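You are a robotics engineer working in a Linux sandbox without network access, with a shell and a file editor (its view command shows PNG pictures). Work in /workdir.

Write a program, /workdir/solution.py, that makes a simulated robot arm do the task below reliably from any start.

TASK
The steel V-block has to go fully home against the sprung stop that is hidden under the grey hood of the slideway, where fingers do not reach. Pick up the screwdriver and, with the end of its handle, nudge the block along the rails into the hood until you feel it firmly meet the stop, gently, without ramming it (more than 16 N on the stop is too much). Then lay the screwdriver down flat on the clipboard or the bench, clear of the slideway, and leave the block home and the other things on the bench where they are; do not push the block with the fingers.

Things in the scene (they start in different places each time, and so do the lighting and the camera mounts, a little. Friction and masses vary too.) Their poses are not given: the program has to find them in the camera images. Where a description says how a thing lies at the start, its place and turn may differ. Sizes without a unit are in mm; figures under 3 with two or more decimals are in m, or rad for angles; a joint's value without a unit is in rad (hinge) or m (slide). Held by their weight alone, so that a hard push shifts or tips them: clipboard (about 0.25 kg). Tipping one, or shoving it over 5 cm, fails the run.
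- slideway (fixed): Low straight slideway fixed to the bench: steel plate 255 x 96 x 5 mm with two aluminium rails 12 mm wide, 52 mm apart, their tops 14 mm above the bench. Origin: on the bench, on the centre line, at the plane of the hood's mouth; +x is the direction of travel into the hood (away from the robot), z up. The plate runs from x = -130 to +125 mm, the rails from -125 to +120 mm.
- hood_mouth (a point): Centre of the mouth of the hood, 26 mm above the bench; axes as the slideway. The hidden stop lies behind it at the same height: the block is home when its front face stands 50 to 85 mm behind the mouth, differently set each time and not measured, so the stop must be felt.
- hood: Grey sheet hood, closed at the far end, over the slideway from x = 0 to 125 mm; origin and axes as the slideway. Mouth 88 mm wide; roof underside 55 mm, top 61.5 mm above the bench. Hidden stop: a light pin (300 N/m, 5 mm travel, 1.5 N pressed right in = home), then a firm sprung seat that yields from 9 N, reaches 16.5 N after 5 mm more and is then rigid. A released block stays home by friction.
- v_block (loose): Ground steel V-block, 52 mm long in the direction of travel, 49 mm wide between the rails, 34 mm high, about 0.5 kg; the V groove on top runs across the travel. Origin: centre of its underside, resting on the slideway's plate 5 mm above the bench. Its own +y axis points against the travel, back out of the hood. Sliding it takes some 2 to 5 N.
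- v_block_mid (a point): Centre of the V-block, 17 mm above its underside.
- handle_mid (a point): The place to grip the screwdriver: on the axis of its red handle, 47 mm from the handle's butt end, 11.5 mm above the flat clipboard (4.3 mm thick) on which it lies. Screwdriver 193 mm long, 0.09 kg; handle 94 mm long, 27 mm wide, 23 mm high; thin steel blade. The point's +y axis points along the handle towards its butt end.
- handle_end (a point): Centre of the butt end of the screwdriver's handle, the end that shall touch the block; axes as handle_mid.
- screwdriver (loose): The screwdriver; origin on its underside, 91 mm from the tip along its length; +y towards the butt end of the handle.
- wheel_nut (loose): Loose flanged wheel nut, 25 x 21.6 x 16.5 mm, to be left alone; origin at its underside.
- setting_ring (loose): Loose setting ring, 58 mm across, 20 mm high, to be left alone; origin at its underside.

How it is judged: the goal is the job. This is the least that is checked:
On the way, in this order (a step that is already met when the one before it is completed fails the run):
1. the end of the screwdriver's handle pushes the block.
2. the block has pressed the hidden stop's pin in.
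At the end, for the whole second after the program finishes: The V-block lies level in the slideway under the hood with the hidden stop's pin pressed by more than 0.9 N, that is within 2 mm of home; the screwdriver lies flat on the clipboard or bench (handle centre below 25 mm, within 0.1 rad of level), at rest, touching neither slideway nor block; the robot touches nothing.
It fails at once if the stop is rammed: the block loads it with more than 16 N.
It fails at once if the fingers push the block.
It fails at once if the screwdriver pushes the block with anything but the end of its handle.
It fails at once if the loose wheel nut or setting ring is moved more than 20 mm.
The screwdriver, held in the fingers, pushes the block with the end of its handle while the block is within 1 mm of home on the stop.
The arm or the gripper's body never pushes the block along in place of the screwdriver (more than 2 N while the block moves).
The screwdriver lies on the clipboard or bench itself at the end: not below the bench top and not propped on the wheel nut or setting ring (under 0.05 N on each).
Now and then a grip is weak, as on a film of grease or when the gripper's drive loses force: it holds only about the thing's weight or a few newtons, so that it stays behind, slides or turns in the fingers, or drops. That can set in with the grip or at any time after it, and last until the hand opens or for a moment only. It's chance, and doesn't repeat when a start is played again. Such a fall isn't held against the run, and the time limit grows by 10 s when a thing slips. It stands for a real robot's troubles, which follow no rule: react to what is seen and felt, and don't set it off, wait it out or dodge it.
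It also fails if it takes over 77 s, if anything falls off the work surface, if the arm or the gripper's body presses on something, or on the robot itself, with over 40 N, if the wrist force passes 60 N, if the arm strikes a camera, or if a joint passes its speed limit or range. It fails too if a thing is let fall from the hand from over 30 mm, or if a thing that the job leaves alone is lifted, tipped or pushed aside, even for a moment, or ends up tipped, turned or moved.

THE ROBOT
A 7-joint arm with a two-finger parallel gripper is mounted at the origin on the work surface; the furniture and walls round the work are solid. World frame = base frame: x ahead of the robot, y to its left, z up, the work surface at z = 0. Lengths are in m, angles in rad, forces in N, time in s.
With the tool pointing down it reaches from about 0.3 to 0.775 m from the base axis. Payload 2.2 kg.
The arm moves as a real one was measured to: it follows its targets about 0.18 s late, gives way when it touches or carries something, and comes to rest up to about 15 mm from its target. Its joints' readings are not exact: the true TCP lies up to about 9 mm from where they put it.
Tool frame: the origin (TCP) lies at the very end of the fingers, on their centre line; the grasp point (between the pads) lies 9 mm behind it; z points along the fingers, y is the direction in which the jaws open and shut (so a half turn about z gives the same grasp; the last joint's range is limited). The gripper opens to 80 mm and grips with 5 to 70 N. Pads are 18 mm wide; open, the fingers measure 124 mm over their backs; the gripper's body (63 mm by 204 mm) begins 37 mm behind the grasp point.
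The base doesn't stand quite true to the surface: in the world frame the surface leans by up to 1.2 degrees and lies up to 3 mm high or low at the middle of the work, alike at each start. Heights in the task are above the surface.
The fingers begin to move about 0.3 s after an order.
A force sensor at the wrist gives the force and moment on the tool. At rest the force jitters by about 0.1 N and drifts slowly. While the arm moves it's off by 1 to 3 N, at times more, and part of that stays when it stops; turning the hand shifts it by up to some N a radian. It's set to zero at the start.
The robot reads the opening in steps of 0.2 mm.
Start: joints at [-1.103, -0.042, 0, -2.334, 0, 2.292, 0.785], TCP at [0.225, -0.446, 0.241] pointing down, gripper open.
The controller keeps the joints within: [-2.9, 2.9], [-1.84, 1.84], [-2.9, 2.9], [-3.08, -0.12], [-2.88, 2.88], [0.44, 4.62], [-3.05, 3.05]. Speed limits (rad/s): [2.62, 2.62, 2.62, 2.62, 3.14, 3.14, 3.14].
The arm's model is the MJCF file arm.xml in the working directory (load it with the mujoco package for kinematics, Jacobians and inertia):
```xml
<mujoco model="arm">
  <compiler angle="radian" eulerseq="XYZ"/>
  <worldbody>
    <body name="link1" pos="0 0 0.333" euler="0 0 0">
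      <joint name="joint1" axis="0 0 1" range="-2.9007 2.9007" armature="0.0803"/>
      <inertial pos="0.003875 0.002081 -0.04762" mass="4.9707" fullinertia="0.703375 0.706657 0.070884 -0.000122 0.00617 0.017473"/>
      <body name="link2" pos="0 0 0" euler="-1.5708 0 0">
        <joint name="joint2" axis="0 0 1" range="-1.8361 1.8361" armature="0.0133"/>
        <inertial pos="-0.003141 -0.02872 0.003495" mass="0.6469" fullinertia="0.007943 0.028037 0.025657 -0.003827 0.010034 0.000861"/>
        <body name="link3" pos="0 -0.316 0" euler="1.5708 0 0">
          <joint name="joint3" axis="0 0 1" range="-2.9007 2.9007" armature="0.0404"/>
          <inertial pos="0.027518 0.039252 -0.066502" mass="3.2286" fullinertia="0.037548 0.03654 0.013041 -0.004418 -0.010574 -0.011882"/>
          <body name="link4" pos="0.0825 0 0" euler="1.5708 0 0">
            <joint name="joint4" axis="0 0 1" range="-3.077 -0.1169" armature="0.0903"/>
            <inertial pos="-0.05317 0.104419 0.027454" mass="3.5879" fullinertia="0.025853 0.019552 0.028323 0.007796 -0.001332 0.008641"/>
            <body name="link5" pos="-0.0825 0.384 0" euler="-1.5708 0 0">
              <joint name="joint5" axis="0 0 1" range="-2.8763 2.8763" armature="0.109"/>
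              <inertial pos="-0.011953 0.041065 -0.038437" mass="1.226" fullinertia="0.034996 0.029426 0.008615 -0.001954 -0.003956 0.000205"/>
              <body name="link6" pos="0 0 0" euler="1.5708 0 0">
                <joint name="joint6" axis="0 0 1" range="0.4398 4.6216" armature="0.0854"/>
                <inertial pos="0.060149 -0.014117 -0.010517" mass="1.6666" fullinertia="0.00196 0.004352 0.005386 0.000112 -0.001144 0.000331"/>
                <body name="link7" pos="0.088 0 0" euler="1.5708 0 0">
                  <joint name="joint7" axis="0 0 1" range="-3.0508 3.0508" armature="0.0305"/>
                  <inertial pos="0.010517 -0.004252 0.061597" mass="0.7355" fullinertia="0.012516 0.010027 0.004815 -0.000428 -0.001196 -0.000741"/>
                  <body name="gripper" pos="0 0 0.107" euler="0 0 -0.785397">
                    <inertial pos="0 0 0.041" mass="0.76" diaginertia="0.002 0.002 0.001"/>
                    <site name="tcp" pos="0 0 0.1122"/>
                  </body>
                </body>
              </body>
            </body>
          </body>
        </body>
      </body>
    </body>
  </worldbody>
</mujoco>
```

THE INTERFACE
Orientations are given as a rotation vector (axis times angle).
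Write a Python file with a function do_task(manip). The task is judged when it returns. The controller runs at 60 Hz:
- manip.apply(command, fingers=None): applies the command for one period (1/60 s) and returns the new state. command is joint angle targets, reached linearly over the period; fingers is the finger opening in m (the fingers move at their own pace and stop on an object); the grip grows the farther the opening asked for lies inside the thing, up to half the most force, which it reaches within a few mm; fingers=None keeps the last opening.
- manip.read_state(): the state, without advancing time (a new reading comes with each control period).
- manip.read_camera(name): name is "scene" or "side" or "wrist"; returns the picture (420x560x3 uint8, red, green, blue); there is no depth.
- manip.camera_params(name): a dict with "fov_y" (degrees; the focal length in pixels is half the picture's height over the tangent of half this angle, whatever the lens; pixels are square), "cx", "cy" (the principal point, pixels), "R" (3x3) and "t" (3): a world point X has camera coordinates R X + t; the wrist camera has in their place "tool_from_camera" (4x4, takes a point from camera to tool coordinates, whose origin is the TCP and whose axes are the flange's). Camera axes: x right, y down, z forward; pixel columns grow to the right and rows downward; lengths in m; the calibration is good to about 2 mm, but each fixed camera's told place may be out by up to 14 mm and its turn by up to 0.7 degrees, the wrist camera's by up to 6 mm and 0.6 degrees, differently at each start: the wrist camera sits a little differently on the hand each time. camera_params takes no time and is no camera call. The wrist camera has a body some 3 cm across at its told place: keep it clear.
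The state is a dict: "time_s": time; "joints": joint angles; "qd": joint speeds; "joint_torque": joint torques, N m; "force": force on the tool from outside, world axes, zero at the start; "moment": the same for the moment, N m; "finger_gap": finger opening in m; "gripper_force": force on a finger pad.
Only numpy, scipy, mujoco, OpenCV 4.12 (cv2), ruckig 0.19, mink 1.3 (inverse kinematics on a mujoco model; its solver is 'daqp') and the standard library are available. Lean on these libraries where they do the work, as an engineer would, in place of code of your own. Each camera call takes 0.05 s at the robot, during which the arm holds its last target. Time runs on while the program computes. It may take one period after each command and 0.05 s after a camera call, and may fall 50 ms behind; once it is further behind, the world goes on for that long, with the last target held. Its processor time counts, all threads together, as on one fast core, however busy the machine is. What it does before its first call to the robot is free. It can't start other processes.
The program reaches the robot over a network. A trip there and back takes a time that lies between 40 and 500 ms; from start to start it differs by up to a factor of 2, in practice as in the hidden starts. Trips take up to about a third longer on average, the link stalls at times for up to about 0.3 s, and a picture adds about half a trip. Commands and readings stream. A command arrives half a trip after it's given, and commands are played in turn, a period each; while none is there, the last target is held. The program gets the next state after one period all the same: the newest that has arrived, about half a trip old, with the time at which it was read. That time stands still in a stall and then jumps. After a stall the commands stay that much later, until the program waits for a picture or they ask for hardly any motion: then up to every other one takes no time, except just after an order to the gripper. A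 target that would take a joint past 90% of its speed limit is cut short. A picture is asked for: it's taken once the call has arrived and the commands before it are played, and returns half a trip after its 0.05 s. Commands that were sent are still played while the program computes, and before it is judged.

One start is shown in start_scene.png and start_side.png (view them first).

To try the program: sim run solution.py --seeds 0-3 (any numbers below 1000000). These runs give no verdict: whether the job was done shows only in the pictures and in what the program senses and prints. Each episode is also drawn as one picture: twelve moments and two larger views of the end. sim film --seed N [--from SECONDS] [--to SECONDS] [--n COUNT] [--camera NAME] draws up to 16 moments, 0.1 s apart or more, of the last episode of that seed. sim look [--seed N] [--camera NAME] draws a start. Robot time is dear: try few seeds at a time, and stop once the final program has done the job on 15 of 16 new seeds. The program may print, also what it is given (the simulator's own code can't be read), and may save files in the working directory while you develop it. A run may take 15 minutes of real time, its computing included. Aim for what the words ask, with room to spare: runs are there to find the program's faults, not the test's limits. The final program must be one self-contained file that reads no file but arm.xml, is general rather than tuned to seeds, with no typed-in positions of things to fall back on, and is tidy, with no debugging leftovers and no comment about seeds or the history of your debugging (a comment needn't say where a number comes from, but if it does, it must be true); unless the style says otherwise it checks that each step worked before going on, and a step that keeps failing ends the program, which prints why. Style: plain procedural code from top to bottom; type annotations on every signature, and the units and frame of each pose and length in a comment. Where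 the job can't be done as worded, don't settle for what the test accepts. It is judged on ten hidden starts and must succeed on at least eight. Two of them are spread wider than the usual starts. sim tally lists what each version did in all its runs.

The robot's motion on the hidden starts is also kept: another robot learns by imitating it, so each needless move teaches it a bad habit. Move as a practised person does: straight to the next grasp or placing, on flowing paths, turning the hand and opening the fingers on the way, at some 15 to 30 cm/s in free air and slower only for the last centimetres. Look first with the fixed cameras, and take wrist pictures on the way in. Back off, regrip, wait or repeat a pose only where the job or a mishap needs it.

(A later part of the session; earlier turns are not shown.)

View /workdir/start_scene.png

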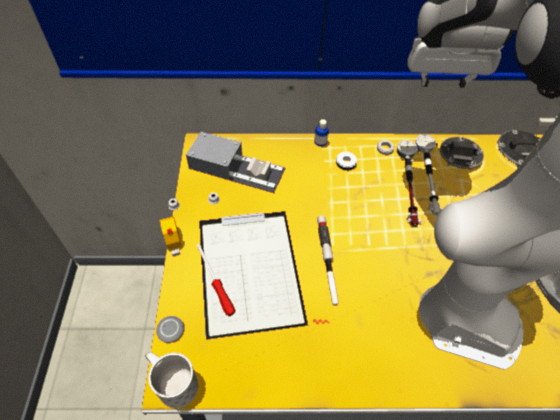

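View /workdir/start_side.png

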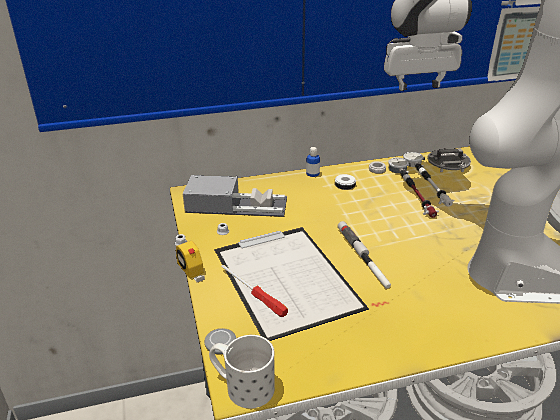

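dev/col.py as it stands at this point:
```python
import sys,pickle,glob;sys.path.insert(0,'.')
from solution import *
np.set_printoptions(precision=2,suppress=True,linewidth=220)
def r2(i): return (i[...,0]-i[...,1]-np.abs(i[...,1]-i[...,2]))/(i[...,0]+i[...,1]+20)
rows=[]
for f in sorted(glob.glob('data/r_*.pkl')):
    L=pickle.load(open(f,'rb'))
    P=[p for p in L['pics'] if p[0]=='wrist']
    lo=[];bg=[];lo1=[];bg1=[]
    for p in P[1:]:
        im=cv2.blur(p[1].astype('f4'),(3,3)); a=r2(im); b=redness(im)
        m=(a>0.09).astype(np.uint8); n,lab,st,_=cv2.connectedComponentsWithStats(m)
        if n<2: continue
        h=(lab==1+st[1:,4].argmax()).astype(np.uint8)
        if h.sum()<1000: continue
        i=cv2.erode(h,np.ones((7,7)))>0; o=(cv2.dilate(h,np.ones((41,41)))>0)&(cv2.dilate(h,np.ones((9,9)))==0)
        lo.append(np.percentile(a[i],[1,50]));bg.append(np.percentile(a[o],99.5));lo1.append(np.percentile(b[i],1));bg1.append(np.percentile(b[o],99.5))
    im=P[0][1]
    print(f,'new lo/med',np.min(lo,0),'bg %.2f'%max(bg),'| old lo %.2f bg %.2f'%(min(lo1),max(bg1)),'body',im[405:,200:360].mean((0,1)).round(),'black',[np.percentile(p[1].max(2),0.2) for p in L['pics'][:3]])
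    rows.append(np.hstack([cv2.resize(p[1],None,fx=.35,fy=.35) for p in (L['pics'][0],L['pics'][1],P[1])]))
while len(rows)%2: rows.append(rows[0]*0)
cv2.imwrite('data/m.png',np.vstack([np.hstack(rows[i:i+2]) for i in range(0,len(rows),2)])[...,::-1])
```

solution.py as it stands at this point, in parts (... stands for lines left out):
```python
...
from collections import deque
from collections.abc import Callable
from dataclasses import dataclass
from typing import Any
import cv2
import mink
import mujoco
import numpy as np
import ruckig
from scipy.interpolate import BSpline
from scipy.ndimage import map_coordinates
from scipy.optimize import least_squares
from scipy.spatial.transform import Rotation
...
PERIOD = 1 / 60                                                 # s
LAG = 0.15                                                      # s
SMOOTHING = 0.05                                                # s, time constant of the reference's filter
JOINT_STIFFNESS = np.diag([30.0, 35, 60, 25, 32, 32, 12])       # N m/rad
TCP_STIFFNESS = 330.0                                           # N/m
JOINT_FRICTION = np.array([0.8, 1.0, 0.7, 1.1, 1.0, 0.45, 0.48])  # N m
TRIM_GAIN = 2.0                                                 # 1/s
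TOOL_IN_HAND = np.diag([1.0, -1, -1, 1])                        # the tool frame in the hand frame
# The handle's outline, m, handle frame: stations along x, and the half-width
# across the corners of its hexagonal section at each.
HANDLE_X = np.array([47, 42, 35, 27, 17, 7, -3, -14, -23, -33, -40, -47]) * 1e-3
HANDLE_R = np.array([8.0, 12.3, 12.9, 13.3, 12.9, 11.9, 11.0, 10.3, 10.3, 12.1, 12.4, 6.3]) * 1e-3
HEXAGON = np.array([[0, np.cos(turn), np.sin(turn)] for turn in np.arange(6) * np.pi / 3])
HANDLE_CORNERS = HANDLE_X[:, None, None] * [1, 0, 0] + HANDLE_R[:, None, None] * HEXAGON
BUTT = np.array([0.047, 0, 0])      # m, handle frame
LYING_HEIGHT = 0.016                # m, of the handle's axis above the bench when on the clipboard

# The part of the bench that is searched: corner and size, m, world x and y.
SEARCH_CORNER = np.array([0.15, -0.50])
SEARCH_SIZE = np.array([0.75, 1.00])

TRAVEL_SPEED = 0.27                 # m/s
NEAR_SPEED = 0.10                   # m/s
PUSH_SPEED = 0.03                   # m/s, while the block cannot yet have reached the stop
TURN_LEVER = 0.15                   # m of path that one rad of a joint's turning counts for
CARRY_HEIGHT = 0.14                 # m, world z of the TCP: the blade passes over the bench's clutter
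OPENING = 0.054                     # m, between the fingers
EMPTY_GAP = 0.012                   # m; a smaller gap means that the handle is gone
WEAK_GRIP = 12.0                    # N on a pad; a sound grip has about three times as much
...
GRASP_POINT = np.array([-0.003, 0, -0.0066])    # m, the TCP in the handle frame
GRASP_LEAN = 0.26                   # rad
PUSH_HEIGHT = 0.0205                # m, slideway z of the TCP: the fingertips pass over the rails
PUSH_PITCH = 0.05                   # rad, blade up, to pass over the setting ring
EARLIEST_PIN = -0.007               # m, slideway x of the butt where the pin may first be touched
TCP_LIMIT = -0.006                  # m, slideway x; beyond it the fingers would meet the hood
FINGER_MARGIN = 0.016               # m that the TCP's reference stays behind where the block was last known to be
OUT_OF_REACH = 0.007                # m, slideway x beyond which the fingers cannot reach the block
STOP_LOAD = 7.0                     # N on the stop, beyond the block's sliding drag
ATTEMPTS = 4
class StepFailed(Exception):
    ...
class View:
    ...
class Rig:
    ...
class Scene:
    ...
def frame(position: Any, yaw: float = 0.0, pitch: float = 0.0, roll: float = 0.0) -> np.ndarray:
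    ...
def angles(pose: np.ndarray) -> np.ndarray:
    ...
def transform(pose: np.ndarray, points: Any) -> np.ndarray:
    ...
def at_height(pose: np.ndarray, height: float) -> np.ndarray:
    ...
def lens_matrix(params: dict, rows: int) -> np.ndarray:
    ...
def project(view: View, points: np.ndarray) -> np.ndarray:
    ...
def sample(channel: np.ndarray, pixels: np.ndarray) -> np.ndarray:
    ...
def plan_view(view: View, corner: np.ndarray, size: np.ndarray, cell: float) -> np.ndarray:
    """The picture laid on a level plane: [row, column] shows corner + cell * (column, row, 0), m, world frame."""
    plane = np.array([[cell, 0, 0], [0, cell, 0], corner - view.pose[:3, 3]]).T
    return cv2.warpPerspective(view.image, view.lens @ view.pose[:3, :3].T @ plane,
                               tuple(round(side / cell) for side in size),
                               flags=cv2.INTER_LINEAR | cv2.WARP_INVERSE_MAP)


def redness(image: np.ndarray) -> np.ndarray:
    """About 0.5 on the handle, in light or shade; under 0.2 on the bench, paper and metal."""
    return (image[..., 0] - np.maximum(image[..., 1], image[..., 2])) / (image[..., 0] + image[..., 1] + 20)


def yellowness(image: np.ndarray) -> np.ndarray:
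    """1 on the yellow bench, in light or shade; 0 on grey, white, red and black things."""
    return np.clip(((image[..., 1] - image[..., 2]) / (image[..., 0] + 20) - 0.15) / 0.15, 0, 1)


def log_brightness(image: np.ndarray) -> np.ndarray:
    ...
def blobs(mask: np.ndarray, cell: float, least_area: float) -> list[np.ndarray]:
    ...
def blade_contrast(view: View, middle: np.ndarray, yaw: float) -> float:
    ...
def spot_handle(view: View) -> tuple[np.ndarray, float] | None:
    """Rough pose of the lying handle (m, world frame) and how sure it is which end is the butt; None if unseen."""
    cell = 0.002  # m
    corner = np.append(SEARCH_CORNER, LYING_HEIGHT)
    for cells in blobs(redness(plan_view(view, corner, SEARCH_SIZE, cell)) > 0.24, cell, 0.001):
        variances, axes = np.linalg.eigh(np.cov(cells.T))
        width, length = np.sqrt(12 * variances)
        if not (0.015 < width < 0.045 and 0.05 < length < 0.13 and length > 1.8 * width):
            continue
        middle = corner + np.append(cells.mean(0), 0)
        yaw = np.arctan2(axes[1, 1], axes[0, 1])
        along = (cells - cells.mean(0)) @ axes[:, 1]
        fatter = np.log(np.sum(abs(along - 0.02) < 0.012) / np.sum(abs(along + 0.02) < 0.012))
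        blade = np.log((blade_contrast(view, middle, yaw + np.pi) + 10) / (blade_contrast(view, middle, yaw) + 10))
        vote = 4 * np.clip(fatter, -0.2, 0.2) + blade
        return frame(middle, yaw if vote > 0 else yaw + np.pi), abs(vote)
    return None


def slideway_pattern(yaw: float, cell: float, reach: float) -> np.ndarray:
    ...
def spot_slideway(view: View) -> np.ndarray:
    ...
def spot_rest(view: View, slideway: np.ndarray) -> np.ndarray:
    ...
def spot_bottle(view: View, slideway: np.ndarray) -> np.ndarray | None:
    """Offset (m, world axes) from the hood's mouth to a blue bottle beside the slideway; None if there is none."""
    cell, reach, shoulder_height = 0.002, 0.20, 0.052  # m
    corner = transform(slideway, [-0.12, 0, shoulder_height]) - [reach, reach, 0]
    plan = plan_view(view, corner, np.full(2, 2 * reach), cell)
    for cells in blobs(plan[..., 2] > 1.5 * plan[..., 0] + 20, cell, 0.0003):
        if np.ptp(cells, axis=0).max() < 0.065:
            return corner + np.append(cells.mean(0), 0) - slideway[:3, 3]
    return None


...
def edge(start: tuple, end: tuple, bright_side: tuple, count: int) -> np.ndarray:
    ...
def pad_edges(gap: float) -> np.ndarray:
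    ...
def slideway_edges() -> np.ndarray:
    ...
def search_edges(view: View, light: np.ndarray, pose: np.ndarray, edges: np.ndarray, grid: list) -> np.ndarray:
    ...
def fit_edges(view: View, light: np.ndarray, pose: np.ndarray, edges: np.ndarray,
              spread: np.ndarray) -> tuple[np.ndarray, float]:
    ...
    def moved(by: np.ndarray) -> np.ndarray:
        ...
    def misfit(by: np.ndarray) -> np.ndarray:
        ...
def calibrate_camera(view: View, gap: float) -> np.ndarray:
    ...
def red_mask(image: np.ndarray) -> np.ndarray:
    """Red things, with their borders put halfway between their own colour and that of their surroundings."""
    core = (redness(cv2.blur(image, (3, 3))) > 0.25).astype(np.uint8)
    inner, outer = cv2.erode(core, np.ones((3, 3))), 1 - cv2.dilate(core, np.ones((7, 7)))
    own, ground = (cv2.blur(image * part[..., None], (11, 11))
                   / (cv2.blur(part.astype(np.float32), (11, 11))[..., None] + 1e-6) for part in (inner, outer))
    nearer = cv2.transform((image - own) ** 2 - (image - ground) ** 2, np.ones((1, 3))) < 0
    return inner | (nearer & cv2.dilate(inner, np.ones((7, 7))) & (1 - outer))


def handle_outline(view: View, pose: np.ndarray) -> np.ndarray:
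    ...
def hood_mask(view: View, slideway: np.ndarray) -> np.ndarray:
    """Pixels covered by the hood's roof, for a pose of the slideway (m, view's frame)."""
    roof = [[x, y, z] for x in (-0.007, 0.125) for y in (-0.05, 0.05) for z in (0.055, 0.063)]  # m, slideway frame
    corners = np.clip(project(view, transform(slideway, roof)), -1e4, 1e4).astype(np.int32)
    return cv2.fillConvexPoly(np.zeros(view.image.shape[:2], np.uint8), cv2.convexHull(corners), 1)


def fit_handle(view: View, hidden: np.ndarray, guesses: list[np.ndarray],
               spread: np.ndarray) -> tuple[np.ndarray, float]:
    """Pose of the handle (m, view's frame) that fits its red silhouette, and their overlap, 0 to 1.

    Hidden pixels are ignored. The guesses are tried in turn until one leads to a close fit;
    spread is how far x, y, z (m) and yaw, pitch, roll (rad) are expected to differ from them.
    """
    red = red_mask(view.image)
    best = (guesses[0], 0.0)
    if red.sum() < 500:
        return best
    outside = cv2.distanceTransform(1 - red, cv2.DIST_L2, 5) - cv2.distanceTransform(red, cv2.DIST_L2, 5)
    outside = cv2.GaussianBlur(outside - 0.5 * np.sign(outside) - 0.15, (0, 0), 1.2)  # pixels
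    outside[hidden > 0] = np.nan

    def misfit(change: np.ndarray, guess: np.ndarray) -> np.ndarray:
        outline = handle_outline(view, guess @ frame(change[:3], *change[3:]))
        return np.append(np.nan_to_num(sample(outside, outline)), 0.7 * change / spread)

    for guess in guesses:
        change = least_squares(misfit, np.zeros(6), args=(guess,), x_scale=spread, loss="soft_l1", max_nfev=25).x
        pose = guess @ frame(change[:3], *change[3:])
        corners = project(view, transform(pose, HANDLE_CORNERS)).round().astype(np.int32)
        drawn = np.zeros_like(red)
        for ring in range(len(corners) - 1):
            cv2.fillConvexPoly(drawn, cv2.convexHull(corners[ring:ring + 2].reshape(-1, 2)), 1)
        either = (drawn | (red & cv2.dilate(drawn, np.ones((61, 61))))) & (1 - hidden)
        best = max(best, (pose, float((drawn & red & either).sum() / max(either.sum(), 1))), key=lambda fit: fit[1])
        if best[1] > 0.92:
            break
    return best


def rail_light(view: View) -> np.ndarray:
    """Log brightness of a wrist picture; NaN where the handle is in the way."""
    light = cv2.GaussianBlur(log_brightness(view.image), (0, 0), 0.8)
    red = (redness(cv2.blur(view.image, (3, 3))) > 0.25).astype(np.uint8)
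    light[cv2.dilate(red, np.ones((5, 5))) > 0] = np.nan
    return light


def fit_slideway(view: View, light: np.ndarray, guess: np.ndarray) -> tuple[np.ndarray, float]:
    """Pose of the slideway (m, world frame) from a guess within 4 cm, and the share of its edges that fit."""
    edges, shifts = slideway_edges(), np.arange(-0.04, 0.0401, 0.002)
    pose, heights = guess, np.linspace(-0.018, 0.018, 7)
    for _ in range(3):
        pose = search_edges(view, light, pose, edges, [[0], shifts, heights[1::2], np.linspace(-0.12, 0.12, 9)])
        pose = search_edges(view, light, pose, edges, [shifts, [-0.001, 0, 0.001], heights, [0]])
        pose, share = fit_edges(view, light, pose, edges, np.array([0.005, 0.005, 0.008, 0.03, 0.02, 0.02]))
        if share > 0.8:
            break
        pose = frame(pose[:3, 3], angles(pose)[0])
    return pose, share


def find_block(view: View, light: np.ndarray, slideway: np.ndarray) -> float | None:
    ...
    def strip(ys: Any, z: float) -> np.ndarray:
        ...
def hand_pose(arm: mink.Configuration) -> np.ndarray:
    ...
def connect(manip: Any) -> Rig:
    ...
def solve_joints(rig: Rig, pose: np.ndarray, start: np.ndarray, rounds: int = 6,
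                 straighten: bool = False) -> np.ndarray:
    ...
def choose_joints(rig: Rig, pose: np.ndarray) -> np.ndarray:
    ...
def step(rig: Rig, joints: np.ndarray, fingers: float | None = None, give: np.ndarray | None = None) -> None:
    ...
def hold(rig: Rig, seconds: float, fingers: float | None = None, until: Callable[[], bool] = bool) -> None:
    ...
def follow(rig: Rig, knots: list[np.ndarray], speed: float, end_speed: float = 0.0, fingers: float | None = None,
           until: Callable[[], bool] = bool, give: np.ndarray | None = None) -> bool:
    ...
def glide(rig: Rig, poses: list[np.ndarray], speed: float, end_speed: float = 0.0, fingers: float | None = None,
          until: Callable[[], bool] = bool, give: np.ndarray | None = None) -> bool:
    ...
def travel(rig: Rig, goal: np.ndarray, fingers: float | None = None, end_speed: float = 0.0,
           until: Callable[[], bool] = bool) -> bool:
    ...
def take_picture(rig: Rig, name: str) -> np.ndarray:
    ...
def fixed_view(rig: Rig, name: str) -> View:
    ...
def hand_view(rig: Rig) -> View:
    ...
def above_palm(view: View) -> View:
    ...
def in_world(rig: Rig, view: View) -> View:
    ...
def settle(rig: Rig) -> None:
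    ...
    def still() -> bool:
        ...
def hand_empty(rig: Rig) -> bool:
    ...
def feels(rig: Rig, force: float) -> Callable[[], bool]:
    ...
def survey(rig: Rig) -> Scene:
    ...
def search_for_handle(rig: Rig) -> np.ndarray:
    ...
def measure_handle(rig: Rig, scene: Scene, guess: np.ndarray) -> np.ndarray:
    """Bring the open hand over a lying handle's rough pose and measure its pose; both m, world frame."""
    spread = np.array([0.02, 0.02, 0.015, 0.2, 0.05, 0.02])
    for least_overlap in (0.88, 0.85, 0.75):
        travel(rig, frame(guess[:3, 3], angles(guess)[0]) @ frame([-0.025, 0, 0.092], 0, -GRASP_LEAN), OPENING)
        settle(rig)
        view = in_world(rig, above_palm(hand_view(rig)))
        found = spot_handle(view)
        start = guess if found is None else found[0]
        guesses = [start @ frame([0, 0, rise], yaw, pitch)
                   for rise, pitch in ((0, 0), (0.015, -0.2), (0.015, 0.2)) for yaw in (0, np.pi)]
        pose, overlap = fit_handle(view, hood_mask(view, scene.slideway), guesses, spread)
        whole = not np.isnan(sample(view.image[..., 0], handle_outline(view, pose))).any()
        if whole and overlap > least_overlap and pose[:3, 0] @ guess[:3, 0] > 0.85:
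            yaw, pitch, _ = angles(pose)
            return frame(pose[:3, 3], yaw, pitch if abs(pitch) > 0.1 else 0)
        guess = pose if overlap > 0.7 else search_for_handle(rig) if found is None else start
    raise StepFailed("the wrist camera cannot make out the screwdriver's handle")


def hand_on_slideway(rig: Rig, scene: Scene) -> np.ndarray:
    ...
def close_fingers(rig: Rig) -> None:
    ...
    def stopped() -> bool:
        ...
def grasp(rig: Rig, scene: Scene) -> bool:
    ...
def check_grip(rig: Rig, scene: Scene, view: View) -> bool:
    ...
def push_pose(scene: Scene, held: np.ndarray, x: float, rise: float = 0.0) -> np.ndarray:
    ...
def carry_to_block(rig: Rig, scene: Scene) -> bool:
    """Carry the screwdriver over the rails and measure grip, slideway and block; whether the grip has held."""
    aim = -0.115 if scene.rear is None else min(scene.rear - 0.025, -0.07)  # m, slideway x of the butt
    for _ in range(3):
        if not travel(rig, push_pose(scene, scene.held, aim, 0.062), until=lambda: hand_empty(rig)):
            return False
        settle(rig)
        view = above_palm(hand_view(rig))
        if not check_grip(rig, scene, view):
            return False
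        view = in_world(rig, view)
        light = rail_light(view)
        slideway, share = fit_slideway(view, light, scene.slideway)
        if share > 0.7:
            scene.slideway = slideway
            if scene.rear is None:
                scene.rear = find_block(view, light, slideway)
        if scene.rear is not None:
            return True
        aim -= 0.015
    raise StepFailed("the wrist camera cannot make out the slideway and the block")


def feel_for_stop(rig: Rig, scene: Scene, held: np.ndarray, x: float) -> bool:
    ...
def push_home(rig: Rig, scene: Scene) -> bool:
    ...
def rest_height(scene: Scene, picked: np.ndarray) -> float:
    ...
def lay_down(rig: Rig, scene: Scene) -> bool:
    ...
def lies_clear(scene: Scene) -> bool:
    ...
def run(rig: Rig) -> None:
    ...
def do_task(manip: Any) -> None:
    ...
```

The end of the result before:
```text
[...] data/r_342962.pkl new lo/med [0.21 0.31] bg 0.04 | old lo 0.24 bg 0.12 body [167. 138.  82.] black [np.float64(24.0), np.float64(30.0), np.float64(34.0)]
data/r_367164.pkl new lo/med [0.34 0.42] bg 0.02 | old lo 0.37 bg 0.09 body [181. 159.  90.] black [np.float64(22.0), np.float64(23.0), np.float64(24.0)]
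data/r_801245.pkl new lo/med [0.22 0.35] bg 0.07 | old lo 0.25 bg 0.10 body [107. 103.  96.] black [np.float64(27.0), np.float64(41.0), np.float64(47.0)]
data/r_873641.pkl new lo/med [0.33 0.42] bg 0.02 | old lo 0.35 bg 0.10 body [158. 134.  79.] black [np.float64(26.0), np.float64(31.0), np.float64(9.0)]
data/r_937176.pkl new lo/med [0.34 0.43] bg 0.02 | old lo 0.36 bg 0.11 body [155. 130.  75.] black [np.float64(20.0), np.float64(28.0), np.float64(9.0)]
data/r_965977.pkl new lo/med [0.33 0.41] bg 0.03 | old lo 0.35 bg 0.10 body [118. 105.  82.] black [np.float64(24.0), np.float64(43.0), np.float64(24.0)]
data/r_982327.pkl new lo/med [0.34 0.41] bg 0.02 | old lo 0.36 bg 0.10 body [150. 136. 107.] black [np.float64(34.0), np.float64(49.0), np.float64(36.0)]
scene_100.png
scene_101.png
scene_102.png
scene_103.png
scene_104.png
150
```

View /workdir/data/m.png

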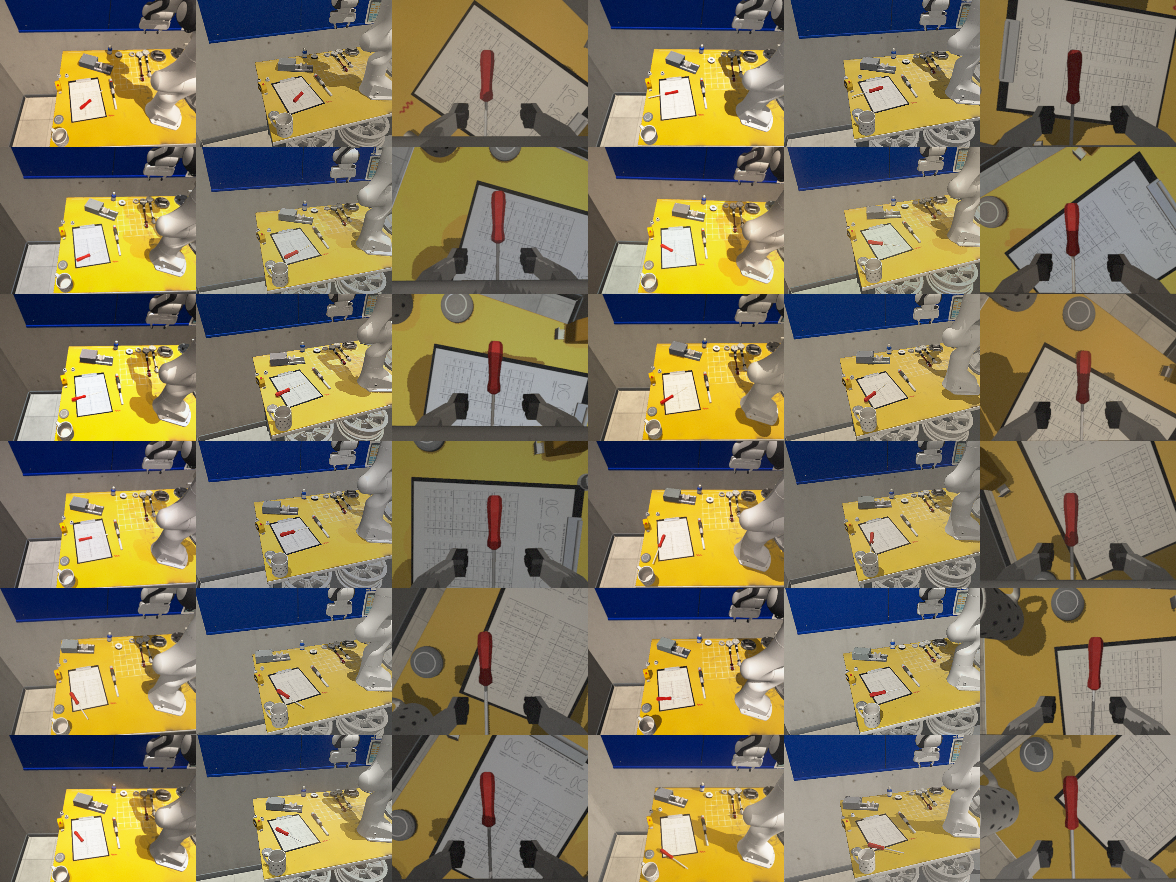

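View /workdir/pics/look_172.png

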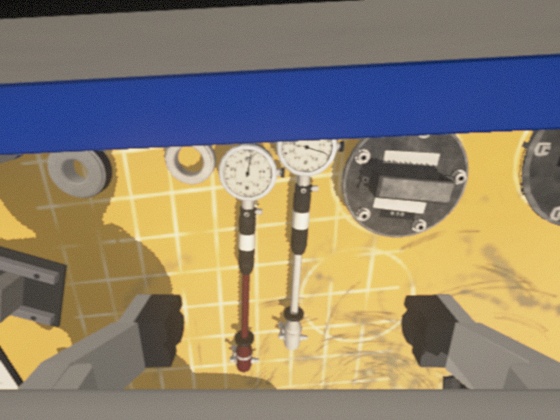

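```bash
cd /workdir && cp solution.py dev/old.py && python - <<'E'
s=open('solution.py').read()
a=s.index("def redness("); b=s.index("def yellowness(")
s=s[:a]+'''def red_pixels(image: np.ndarray) -> np.ndarray:
    """1 on red things, else 0. Shade and haze wash the red out, so it is judged against the picture's own."""
    red, green, blue = cv2.split(cv2.blur(image, (3, 3)))
    redness = (red - green - abs(green - blue)) / (red + green + 20)
    typical = np.percentile(np.append(redness[redness > 0.1], 0.2), 70)
    return (redness > max(0.45 * typical, 0.09)).astype(np.uint8)


'''+s[b:]
s=s.replace("blobs(redness(plan_view(view, corner, SEARCH_SIZE, cell)) > 0.24, cell, 0.001)","blobs(red_pixels(plan_view(view, corner, SEARCH_SIZE, cell)), cell, 0.001)")
s=s.replace("core = (redness(cv2.blur(image, (3, 3))) > 0.25).astype(np.uint8)","core = red_pixels(image)")
s=s.replace("""    red = (redness(cv2.blur(view.image, (3, 3))) > 0.25).astype(np.uint8)
    light[cv2.dilate(red, np.ones((5, 5))) > 0] = np.nan""","""    light[cv2.dilate(red_pixels(view.image), np.ones((5, 5))) > 0] = np.nan""")
s=s.replace("""    for least_overlap in (0.88, 0.85, 0.75):""","""    for least_overlap in (0.88, 0.85, 0.82):""")
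s=s.replace("""        whole = not np.isnan(sample(view.image[..., 0], handle_outline(view, pose))).any()
        if whole and""","""        if pose[2, 3] < LOWEST_HANDLE:
            overlap = 0.0
        whole = not np.isnan(sample(view.image[..., 0], handle_outline(view, pose))).any()
        if whole and""")
s=s.replace("""when on the clipboard
""","""when on the clipboard
LOWEST_HANDLE = -0.006              # m, world z; lower than the bench's lean and the readings' error can explain
""",1)
open('solution.py','w').write(s)
E
grep -n redness solution.py
cat > dev/cmp.py <<'E'
import sys,pickle,glob,time;sys.path[:0]=['.','dev']
import solution as N, old as O
from solution import *
np.set_printoptions(precision=2,suppress=True,linewidth=220)
c=mink.Configuration(mujoco.MjModel.from_xml_path('arm.xml'))
def fv(im,p): return View(im.astype('f4'),lens_matrix(p,420),np.linalg.inv(np.vstack([np.column_stack([p['R'],p['t']]),[0,0,0,1]])))
def sh(r): return 'None' if r is None else f'{(r[0][:3,3]*1e3).round(1)} {angles(r[0])[:2]} {r[1]:.2f}'
def haze(im,h): return im*(1-h)+h*im.mean((0,1))
for f in sorted(glob.glob('data/r_*.pkl')):
    L=pickle.load(open(f,'rb'));print(f)
    for p in L['pics'][:2]:
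        v=fv(p[1],p[3]);print('  ',p[0],sh(O.spot_handle(v)),'|',sh(N.spot_handle(v)))
    S=[e[3][0] for e in L['ev'] if e[0]=='fit_slideway']
    for e in L['ev']:
        if e[0]!='fit_handle':continue
        p=[p for p in L['pics'] if abs(p[2]['time_s']-e[2])<1e-6][-1];c.update(p[2]['joints'])
        v=above_palm(View(p[1].astype('f4'),lens_matrix(p[3],420),p[4])); H=hand_pose(c)
        inhand=np.linalg.norm(e[3][0][:3,3])<.1; res=[]
        for M,h in((O,0),(N,0),(N,.15)):
            w=View(haze(v.image,h).astype('f4'),v.lens,v.pose if inhand else H@v.pose)
            hid=hood_mask(w,(np.linalg.inv(H) if inhand else np.eye(4))@S[-1]) if S else np.zeros(w.image.shape[:2],np.uint8)
            if inhand: g=[e[3][0]];sp=np.array([0.02, 0.002, 0.003, 0.03,0.15, 0.02])
            else:
                fo=M.spot_handle(w); st=e[3][0] if fo is None else fo[0]; sp=np.array([0.02, 0.02, 0.015, 0.2, 0.05, 0.02])
                g=[st @ frame([0, 0, rise], yaw, pitch) for rise, pitch in ((0, 0), (0.015, -0.2), (0.015, 0.2)) for yaw in (0, np.pi)]
            res.append(M.fit_handle(w,hid,g,sp))
        d=[np.abs(r[0][:3,3]-res[0][0][:3,3]).max()*1e3 for r in res[1:]]
        if max(d)>1 or min(r[1] for r in res)<.9: print('   %.1f'%e[2],' | '.join(map(sh,res)))
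E
python dev/cmp.py
```

```text
167:    redness = (red - green - abs(green - blue)) / (red + green + 20)
168:    typical = np.percentile(np.append(redness[redness > 0.1], 0.2), 70)
169:    return (redness > max(0.45 * typical, 0.09)).astype(np.uint8)
data/r_017739.pkl
   scene [441.5 175.5  16. ] [1.28 0.  ] 1.16 | [441.7 175.9  16. ] [1.27 0.  ] 1.17
   side [412.  180.2  16. ] [1.28 0.  ] 1.24 | [411.8 180.1  16. ] [1.28 0.  ] 1.21
   4.7 [432.4 178.4  10.9] [ 1.25 -0.01] 0.95 | [432.3 177.8  14.1] [1.25 0.02] 0.96 | [432.3 177.9  13.9] [1.25 0.03] 0.96
   23.3 [524.4  76.4 -34. ] [0.1  0.07] 0.84 | [515.8  80.7  17.9] [0.12 0.01] 0.96 | [515.8  80.6  17.8] [ 0.12 -0.01] 0.96
   24.7 [516.9  78.4   3.9] [0.14 0.22] 0.80 | [515.9  81.2  17.6] [ 0.12 -0.  ] 0.96 | [515.9  81.2  17.6] [ 0.12 -0.  ] 0.97
   25.9 [515.   74.9 -32.4] [0.09 0.16] 0.79 | [514.3  80.   16.7] [0.12 0.01] 0.96 | [514.3  80.   16.6] [0.12 0.01] 0.96
   32.2 [526.8  75.3 -34.6] [0.12 0.11] 0.83 | [517.5  79.9  17.6] [0.13 0.01] 0.96 | [517.5  79.8  17.4] [0.14 0.01] 0.96
   33.5 [520.1  78.6   2.9] [0.15 0.21] 0.82 | [519.1  80.6  18.2] [ 0.13 -0.  ] 0.97 | [519.1  80.6  18.2] [ 0.13 -0.  ] 0.97
   34.8 [523.7  75.5 -24.9] [0.11 0.14] 0.80 | [517.4  79.5  17.9] [ 0.13 -0.01] 0.96 | [517.4  79.5  17.9] [ 0.13 -0.01] 0.96
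   40.4 [519.6  73.3 -34.4] [0.11 0.2 ] 0.81 | [512.   79.4  17.7] [ 0.13 -0.  ] 0.95 | [512.   79.3  17.6] [ 0.14 -0.  ] 0.96
   41.9 [512.8  76.9   9. ] [-2.99 -0.1 ] 0.79 | [512.3  79.8  17.8] [ 0.14 -0.01] 0.97 | [512.3  79.8  17.8] [ 0.14 -0.01] 0.97
data/r_047598.pkl
   scene [487.4 135.   16. ] [-2.36  0.  ] 3.19 | [487.6 135.3  16. ] [-2.36  0.  ] 2.94
   side [488.  122.4  16. ] [-2.3  0. ] 2.28 | [488.1 122.3  16. ] [-2.3  0. ] 2.30
data/r_090528.pkl
   scene [425.5 247.3  16. ] [0.95 0.  ] 1.45 | [425.4 247.1  16. ] [0.95 0.  ] 1.41
   side [428. 260.  16.] [0.98 0.  ] 1.32 | [428.  259.6  16. ] [0.98 0.  ] 1.14
   4.8 [440.4 243.8  13.6] [0.93 0.01] 0.96 | [440.2 243.8  14.6] [0.93 0.03] 0.96 | [440.2 243.8  14.4] [0.93 0.02] 0.96
   23.4 [519.9  82.8  16.7] [ 0.05 -0.02] 0.94 | [519.6  82.8  18.3] [0.06 0.02] 0.96 | [519.6  82.8  17.7] [ 0.05 -0.01] 0.96
data/r_119083.pkl
   scene [509.9 186.8  16. ] [0.04 0.  ] 1.33 | [509.1 186.6  16. ] [0.03 0.  ] 1.35
   side [490.6 171.6  16. ] [0.02 0.  ] 2.37 | [490.5 171.8  16. ] [0.01 0.  ] 2.41
   15.7 [ 5.1  1.2 -0.3] [0.02 0.22] 0.96 | [ 3.6  1.1 -0.3] [0.02 0.22] 0.96 | [ 4.8  1.1 -0.6] [0.02 0.23] 0.96
data/r_303383.pkl
   scene [505.2 217.5  16. ] [0.85 0.  ] 1.81 | [503.8 216.1  16. ] [0.84 0.  ] 1.80
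   side [497.  223.7  16. ] [0.86 0.  ] 3.14 | [496.9 223.3  16. ] [0.86 0.  ] 3.17
data/r_342962.pkl
   scene [486.9 247.   16. ] [1.16 0.  ] 1.46 | [486.5 246.2  16. ] [1.16 0.  ] 1.17
   side [477.  242.4  16. ] [1.18 0.  ] 2.28 | [476.8 242.   16. ] [1.18 0.  ] 2.42
   22.8 [514.1  87.3  15.9] [0.18 0.08] 0.94 | [514.   87.5  17.7] [0.18 0.01] 0.96 | [514.   87.5  17.6] [0.18 0.01] 0.96
   29.1 [512.4  86.   15.4] [0.17 0.04] 0.93 | [512.4  86.2  16.7] [0.18 0.02] 0.96 | [512.4  86.2  16.5] [0.18 0.02] 0.96
data/r_367164.pkl
   scene [492.2 162.3  16. ] [0.72 0.  ] 1.38 | [492.2 162.4  16. ] [0.72 0.  ] 1.41
   side [480.3 164.   16. ] [0.74 0.  ] 2.76 | [480.2 163.9  16. ] [0.74 0.  ] 2.80
   23.6 [514.1  84.   16.8] [0.2 0. ] 0.00 | [514.1  84.   16.8] [0.2 0. ] 0.00 | [514.1  84.   16.8] [0.2 0. ] 0.00
data/r_801245.pkl
   scene [494.9 193.5  16. ] [-1.32  0.  ] 3.60 | [495.1 192.9  16. ] [-1.31  0.  ] 3.54
   side [509.5 189.6  16. ] [-1.3  0. ] 3.33 | [509.9 189.1  16. ] [-1.3  0. ] 3.25
data/r_873641.pkl
   scene [464.7 246.4  16. ] [-0.5  0. ] 3.28 | [463.8 246.6  16. ] [-0.51  0.  ] 3.18
   side [463.7 274.5  16. ] [-0.53  0.  ] 1.00 | [463.9 274.3  16. ] [-0.53  0.  ] 1.10
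data/r_937176.pkl
   scene [448.8 265.6  16. ] [0.54 0.  ] 1.80 | [447.7 265.   16. ] [0.54 0.  ] 1.85
   side [467.7 272.1  16. ] [0.57 0.  ] 2.47 | [467.7 272.   16. ] [0.56 0.  ] 2.41
data/r_965977.pkl
   scene [484.6 181.6  16. ] [-0.39  0.  ] 1.02 | [484.6 181.5  16. ] [-0.39  0.  ] 1.03
   side [501.5 186.   16. ] [-0.43  0.  ] 1.65 | [501.7 186.   16. ] [-0.43  0.  ] 1.72
   9.0 [43.5 45.6 31.7] [-0.02  0.4 ] 0.16 | [48.6 45.4 29.9] [-0.02  0.39] 0.15 | [48.5 45.3 30. ] [-0.02  0.38] 0.15
data/r_982327.pkl
   scene [418.5 287.9  16. ] [-0.1  0. ] 3.45 | [418.  287.4  16. ] [-0.1  0. ] 3.49
   side [423.2 283.2  16. ] [-0.16  0.  ] 2.99 | [422.9 283.   16. ] [-0.16  0.  ] 2.99
```

```bash
cd /workdir && cat > dev/cmp2.py <<'E'
import sys,pickle,glob,time;sys.path[:0]=['.','dev']
import solution as N, old as O
from solution import *
np.set_printoptions(precision=3,suppress=True,linewidth=220)
c=mink.Configuration(mujoco.MjModel.from_xml_path('arm.xml'))
def fv(im,p): return View(im.astype('f4'),lens_matrix(p,420),np.linalg.inv(np.vstack([np.column_stack([p['R'],p['t']]),[0,0,0,1]])))
def haze(im,h): return (im*(1-h)+h*im.mean((0,1))).astype('f4')
L=pickle.load(open('data/r_017739.pkl','rb'));par={p[0]:p[3] for p in L['pics'][:2]}
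n=0
for f in sorted(glob.glob('data/look/*.png')):
    cam=f.split('/')[-1].split('_')[0]
    if cam not in par: continue
    im=cv2.imread(f)[...,::-1];n+=1
    o=O.spot_handle(fv(im,par[cam]))
    for h in (0,.12):
        v=fv(haze(im,h),par[cam]);r=N.spot_handle(v)
        if (o is None)!=(r is None) or (o is not None and (np.abs(o[0]-r[0])[:3,3].max()>.005 or o[0][:3,0]@r[0][:3,0]<.99)): print(f,h,o and (o[0][:3,3],angles(o[0])[0],o[1]),r and (r[0][:3,3],angles(r[0])[0],r[1]))
        if cam=='scene':
            try:
                S=spot_slideway(v);spot_rest(v,S);b=spot_bottle(v,S)
                if h==0:S0,b0=S,b
                elif abs(S-S0)[:3,3].max()>.012 or (b is None)!=(b0 is None):print(f,'slide/bottle',S[:3,3],S0[:3,3],b,b0)
            except StepFailed as e: print(f,h,e)
print(n)
for f in sorted(glob.glob('data/r_*.pkl')):
  L=pickle.load(open(f,'rb'))
  for e in L['ev']:
    if e[0]!='fit_slideway':continue
    p=[p for p in L['pics'] if abs(p[2]['time_s']-e[2])<1e-6][0];c.update(p[2]['joints']);o=[]
    for h in (0,.15):
        v=above_palm(View(haze(p[1],h),lens_matrix(p[3],420),p[4]));v.pose=hand_pose(c)@v.pose;light=rail_light(v)
        G=frame([*e[3][0][:2,3],.004],angles(e[3][0])[0])@frame([.015,.01,0],.04);S,q=fit_slideway(v,light,G)
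        o.append((S[:3,3]*1e3,round(q,2),find_block(v,light,S)))
    print(f,e[2],e[3][0][:3,3]*1e3,o)
E
python dev/cmp2.py
```

```text
data/look/scene_117.png slide/bottle [ 0.605 -0.12   0.   ] [ 0.605 -0.12   0.   ] None [-0.161 -0.221  0.052]
data/look/scene_130.png slide/bottle [ 0.55  -0.215  0.   ] [ 0.55  -0.215  0.   ] None [-0.086 -0.139  0.052]
data/look/side_159.png 0 None (array([0.452, 0.256, 0.016]), np.float64(-1.1634232513524796), np.float64(1.4286788557117933))
120
data/r_017739.pkl 9.725 [ 527.755 -157.81     7.673] [(array([ 527.756, -157.799,    7.61 ]), 0.99, -0.08499999999999996), (array([ 527.754, -157.822,    7.619]), 0.99, -0.08499999999999996)]
data/r_047598.pkl 9.5917 [ 561.931 -141.842    5.949] [(array([ 561.929, -141.804,    6.028]), 0.96, -0.07199999999999995), (array([ 561.942, -141.792,    6.073]), 0.96, -0.07199999999999995)]
data/r_090528.pkl 10.0333 [ 522.689 -174.537    6.666] [(array([ 522.675, -174.519,    6.682]), 0.97, -0.06099999999999994), (array([ 522.686, -174.524,    6.613]), 0.99, -0.06099999999999994)]
data/r_119083.pkl 9.625 [ 533.165 -163.235    5.437] [(array([ 533.175, -163.235,    5.427]), 0.97, -0.07099999999999995), (array([ 533.177, -163.222,    5.524]), 0.97, -0.07099999999999995)]
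data/r_119083.pkl 28.4667 [ 534.578 -162.566    6.451] [(array([ 534.598, -162.595,    6.472]), 0.99, -0.128), (array([ 534.588, -162.581,    6.501]), 0.99, -0.128)]
data/r_303383.pkl 10.0333 [ 573.243 -155.617    5.608] [(array([ 573.243, -155.626,    5.516]), 1.0, -0.061999999999999944), (array([ 573.255, -155.617,    5.755]), 1.0, -0.061999999999999944)]
data/r_303383.pkl 24.7167 [ 574.79  -154.673    6.983] [(array([ 574.815, -154.661,    6.971]), 0.99, None), (array([ 574.796, -154.705,    7.004]), 0.97, None)]
data/r_342962.pkl 9.9083 [ 590.175 -195.521    7.86 ] [(array([ 590.189, -195.512,    7.888]), 0.99, -0.07299999999999995), (array([ 590.181, -195.505,    7.74 ]), 0.99, -0.07299999999999995)]
data/r_367164.pkl 13.925 [ 617.418 -106.008    5.585] [(array([ 617.444, -106.027,    5.947]), 0.98, -0.06499999999999995), (array([ 617.436, -105.997,    5.936]), 0.98, -0.06499999999999995)]
data/r_367164.pkl 29.7333 [ 616.561 -104.944    6.06 ] [(array([ 616.555, -104.92 ,    6.051]), 0.97, -0.06499999999999995), (array([ 616.53 , -104.926,    6.058]), 0.99, -0.06499999999999995)]
data/r_801245.pkl 10.075 [ 601.151 -199.027    8.837] [(array([ 601.145, -199.095,    8.999]), 0.98, -0.07599999999999996), (array([ 601.146, -199.093,    9.042]), 0.98, -0.07599999999999996)]
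data/r_873641.pkl 10.2417 [ 680.247 -143.763    7.714] [(array([ 680.22 , -143.743,    7.659]), 1.0, -0.07999999999999996), (array([ 680.222, -143.752,    7.713]), 1.0, -0.07999999999999996)]
data/r_873641.pkl 25.3333 [ 680.077 -142.633    7.353] [(array([ 680.096, -142.631,    7.306]), 0.9, -0.016999999999999904), (array([ 680.085, -142.642,    7.414]), 0.91, -0.016999999999999904)]
data/r_937176.pkl 10.0667 [ 633.274 -158.033    8.439] [(array([ 633.279, -158.023,    8.434]), 0.92, -0.08199999999999996), (array([ 633.281, -158.061,    8.289]), 0.92, -0.08199999999999996)]
data/r_965977.pkl 15.8333 [ 584.218 -116.526    5.733] [(array([ 584.183, -116.565,    5.509]), 0.98, -0.08799999999999997), (array([ 584.202, -116.577,    5.564]), 0.98, -0.08799999999999997)]
data/r_982327.pkl 10.4917 [ 664.252 -119.255    8.995] [(array([ 664.261, -119.284,    9.247]), 0.95, -0.09599999999999997), (array([ 664.259, -119.253,    9.312]), 0.95, -0.09599999999999997)]
```

```bash
cd /workdir && sed -i 's/plan\[..., 2\] > 1.5 \* plan\[..., 0\] + 20/plan[..., 2] > 1.3 * plan[..., 0] + 15/' solution.py && sed -i 's/if h==0:S0,b0=S,b/if h==0:S0,b0=S,O.spot_bottle(v,S)/; s/elif abs(S-S0)\[:3,3\].max()>.012 or (b is None)!=(b0 is None)/if abs(S-S0)[:3,3].max()>.012 or (b is None)!=(b0 is None) or b is not None and abs(b-b0).max()>.006/' dev/cmp2.py && python dev/cmp2.py | grep -v '^data/r_'
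```

```text
data/look/scene_146.png slide/bottle [ 0.575 -0.23   0.   ] [ 0.575 -0.23   0.   ] [-0.051 -0.143  0.052] None
data/look/scene_146.png slide/bottle [ 0.575 -0.23   0.   ] [ 0.575 -0.23   0.   ] [-0.049 -0.144  0.052] None
data/look/side_159.png 0 None (array([0.452, 0.256, 0.016]), np.float64(-1.1634232513524796), np.float64(1.4286788557117933))
120
```

```bash
cd /workdir && sim run solution.py --seeds 300-303
```

```text
seed 300: ran (23.89 s, 0.46 s of it while the program computed)
  peaks (forces smoothed over 0.04 s; joint_speed as a share of its limit): {'wrist_N': 12.95, 'joint_speed': 0.33}
  printed:
    felt the stop 16 mm behind the mouth: 12.4 N, 5.4 N of it drag
    the block is home and the screwdriver is laid down
seed 301: ran (22.71 s, 0.68 s of it while the program computed)
  peaks (forces smoothed over 0.04 s; joint_speed as a share of its limit): {'wrist_N': 11.08, 'joint_speed': 0.55}
  printed:
    felt the stop -2 mm behind the mouth: 10.5 N, 3.4 N of it drag
    the block is home and the screwdriver is laid down
seed 302: ran (25.27 s, 0.33 s of it while the program computed)
  peaks (forces smoothed over 0.04 s; joint_speed as a share of its limit): {'wrist_N': 12.09, 'joint_speed': 0.54}
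  printed:
    felt the stop 20 mm behind the mouth: 11.5 N, 4.5 N of it drag
    the block is home and the screwdriver is laid down
seed 303: ran (24.26 s, 0.47 s of it while the program computed)
  peaks (forces smoothed over 0.04 s; joint_speed as a share of its limit): {'wrist_N': 13.52, 'joint_speed': 0.47}
  printed:
    felt the stop -0 mm behind the mouth: 11.2 N, 4.1 N of it drag
    the block is home and the screwdriver is laid down
seed 300 drawn, picture: /workdir/pics/film_38_300.png
seed 301 drawn, picture: /workdir/pics/film_38_301.png
seed 302 drawn, picture: /workdir/pics/film_38_302.png
seed 303 drawn, picture: /workdir/pics/film_38_303.png
4 run
```

```bash
cd /workdir && sim film --seed 301 --from 10 --to 19 --n 12 --camera wrist; sim film --seed 301 --from 14 --to 22 --n 4 --camera side
```

View /workdir/pics/film_38_301.png

View /workdir/pics/film_38_303.png

```text
picture: /workdir/pics/part_2_301.png
picture: /workdir/pics/part_3_301.png
```

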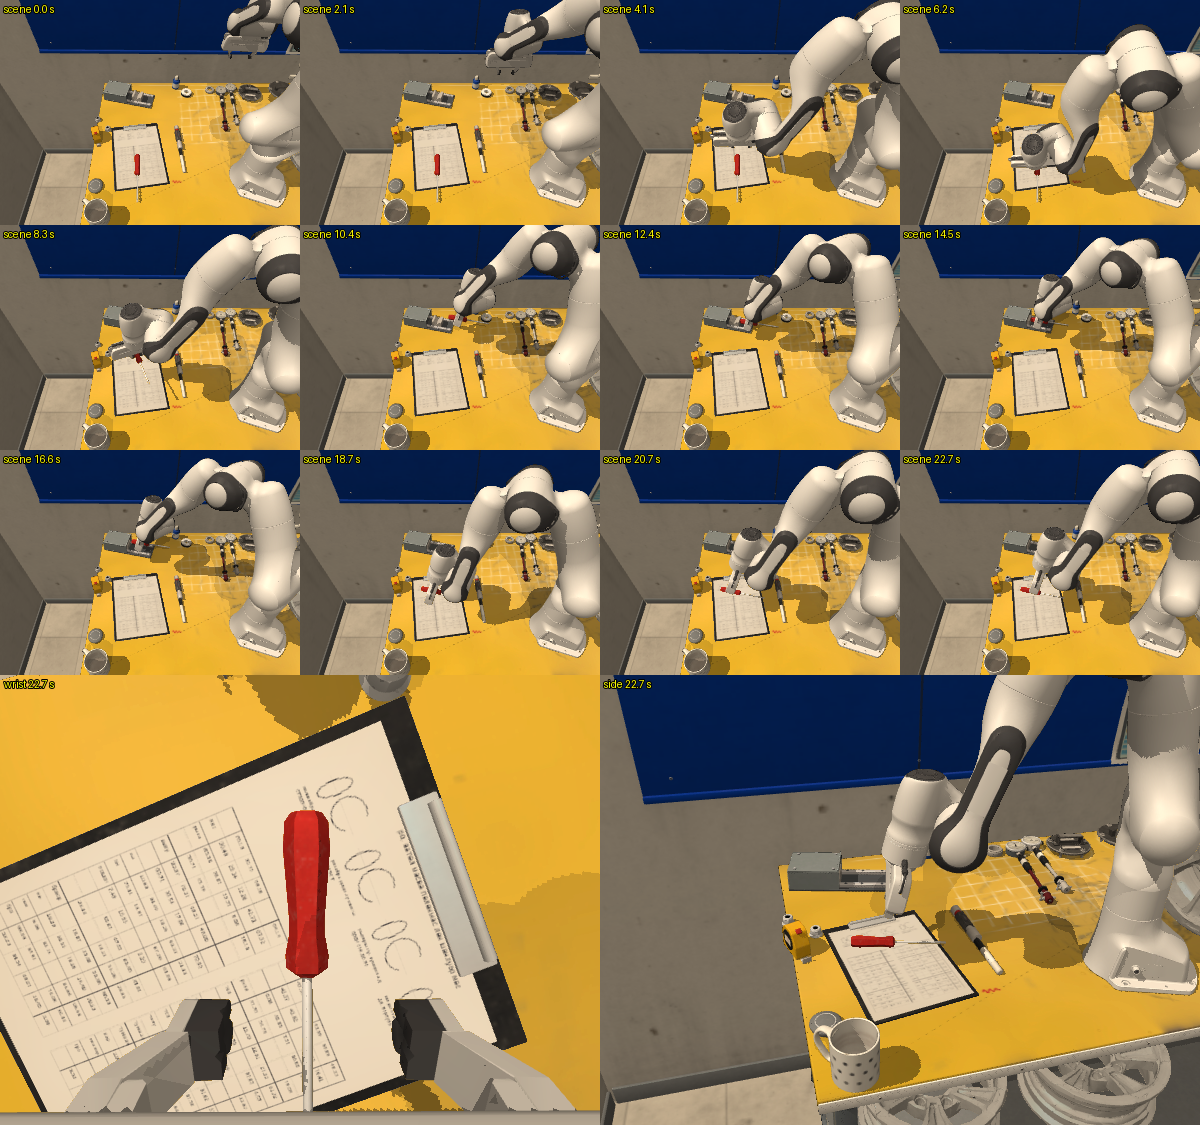

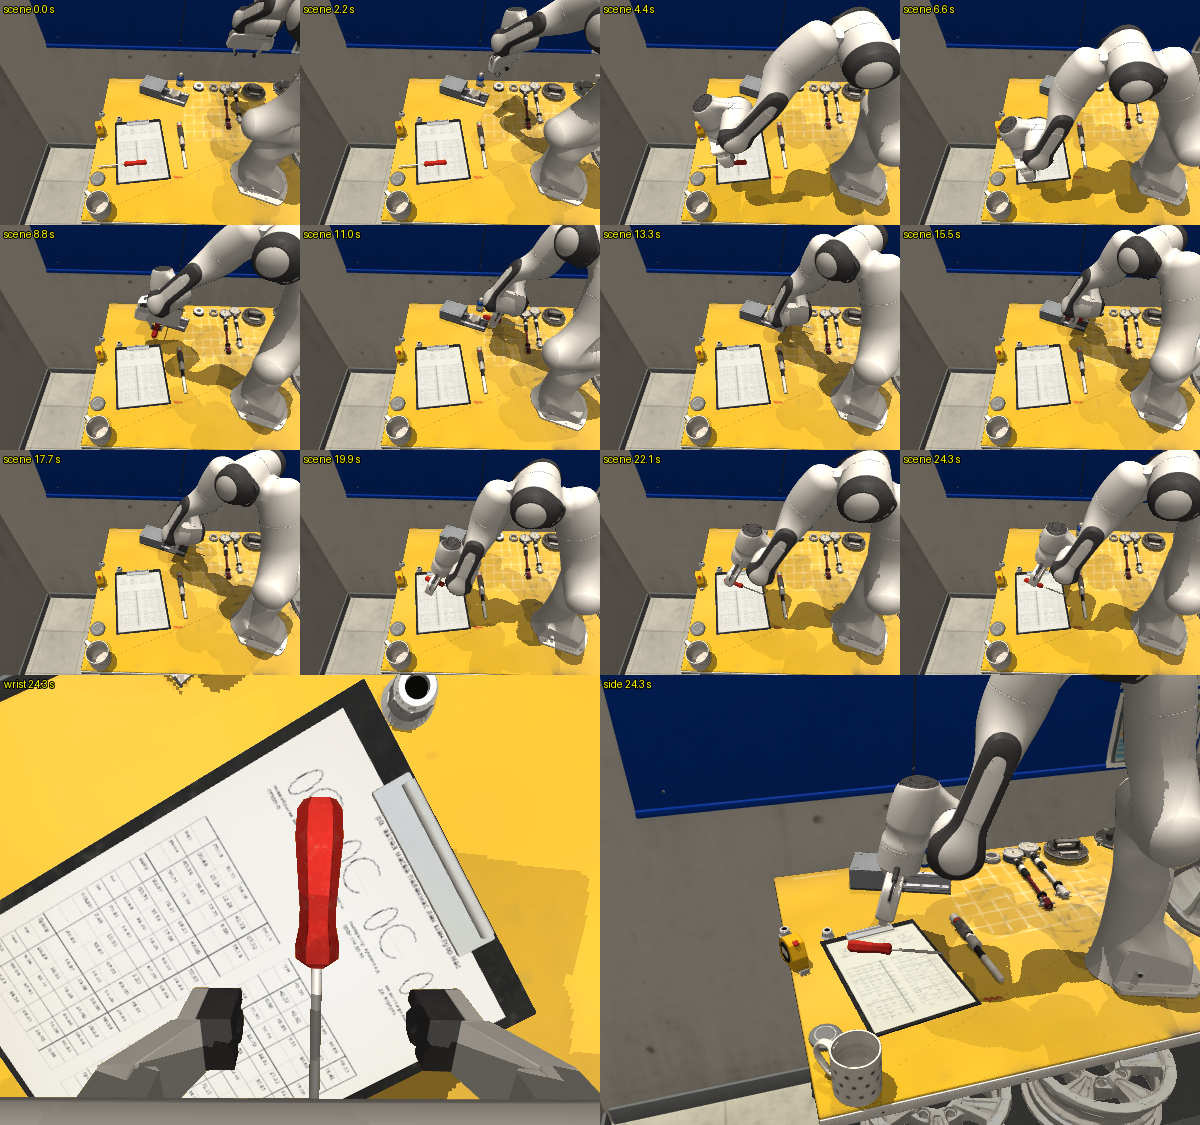

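View /workdir/pics/part_2_301.png

```bash
cd /workdir && sim film --seed 303 --from 15 --to 18.3 --n 12 --camera wrist
```

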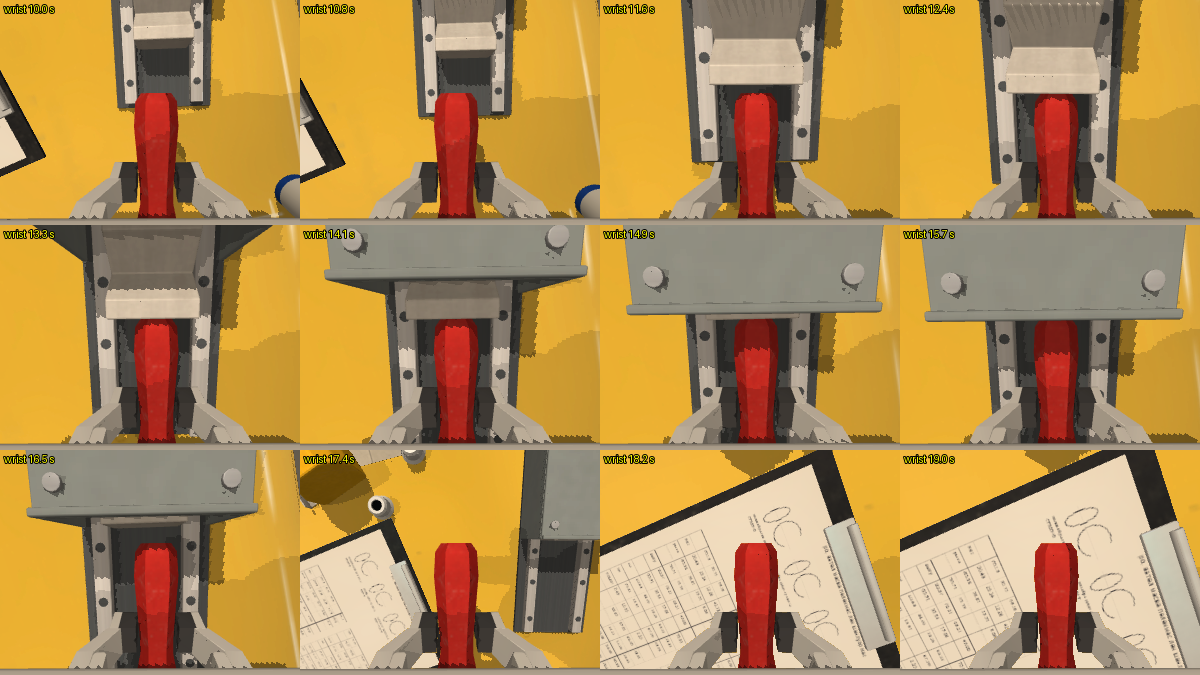

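```text
picture: /workdir/pics/part_4_303.png
```

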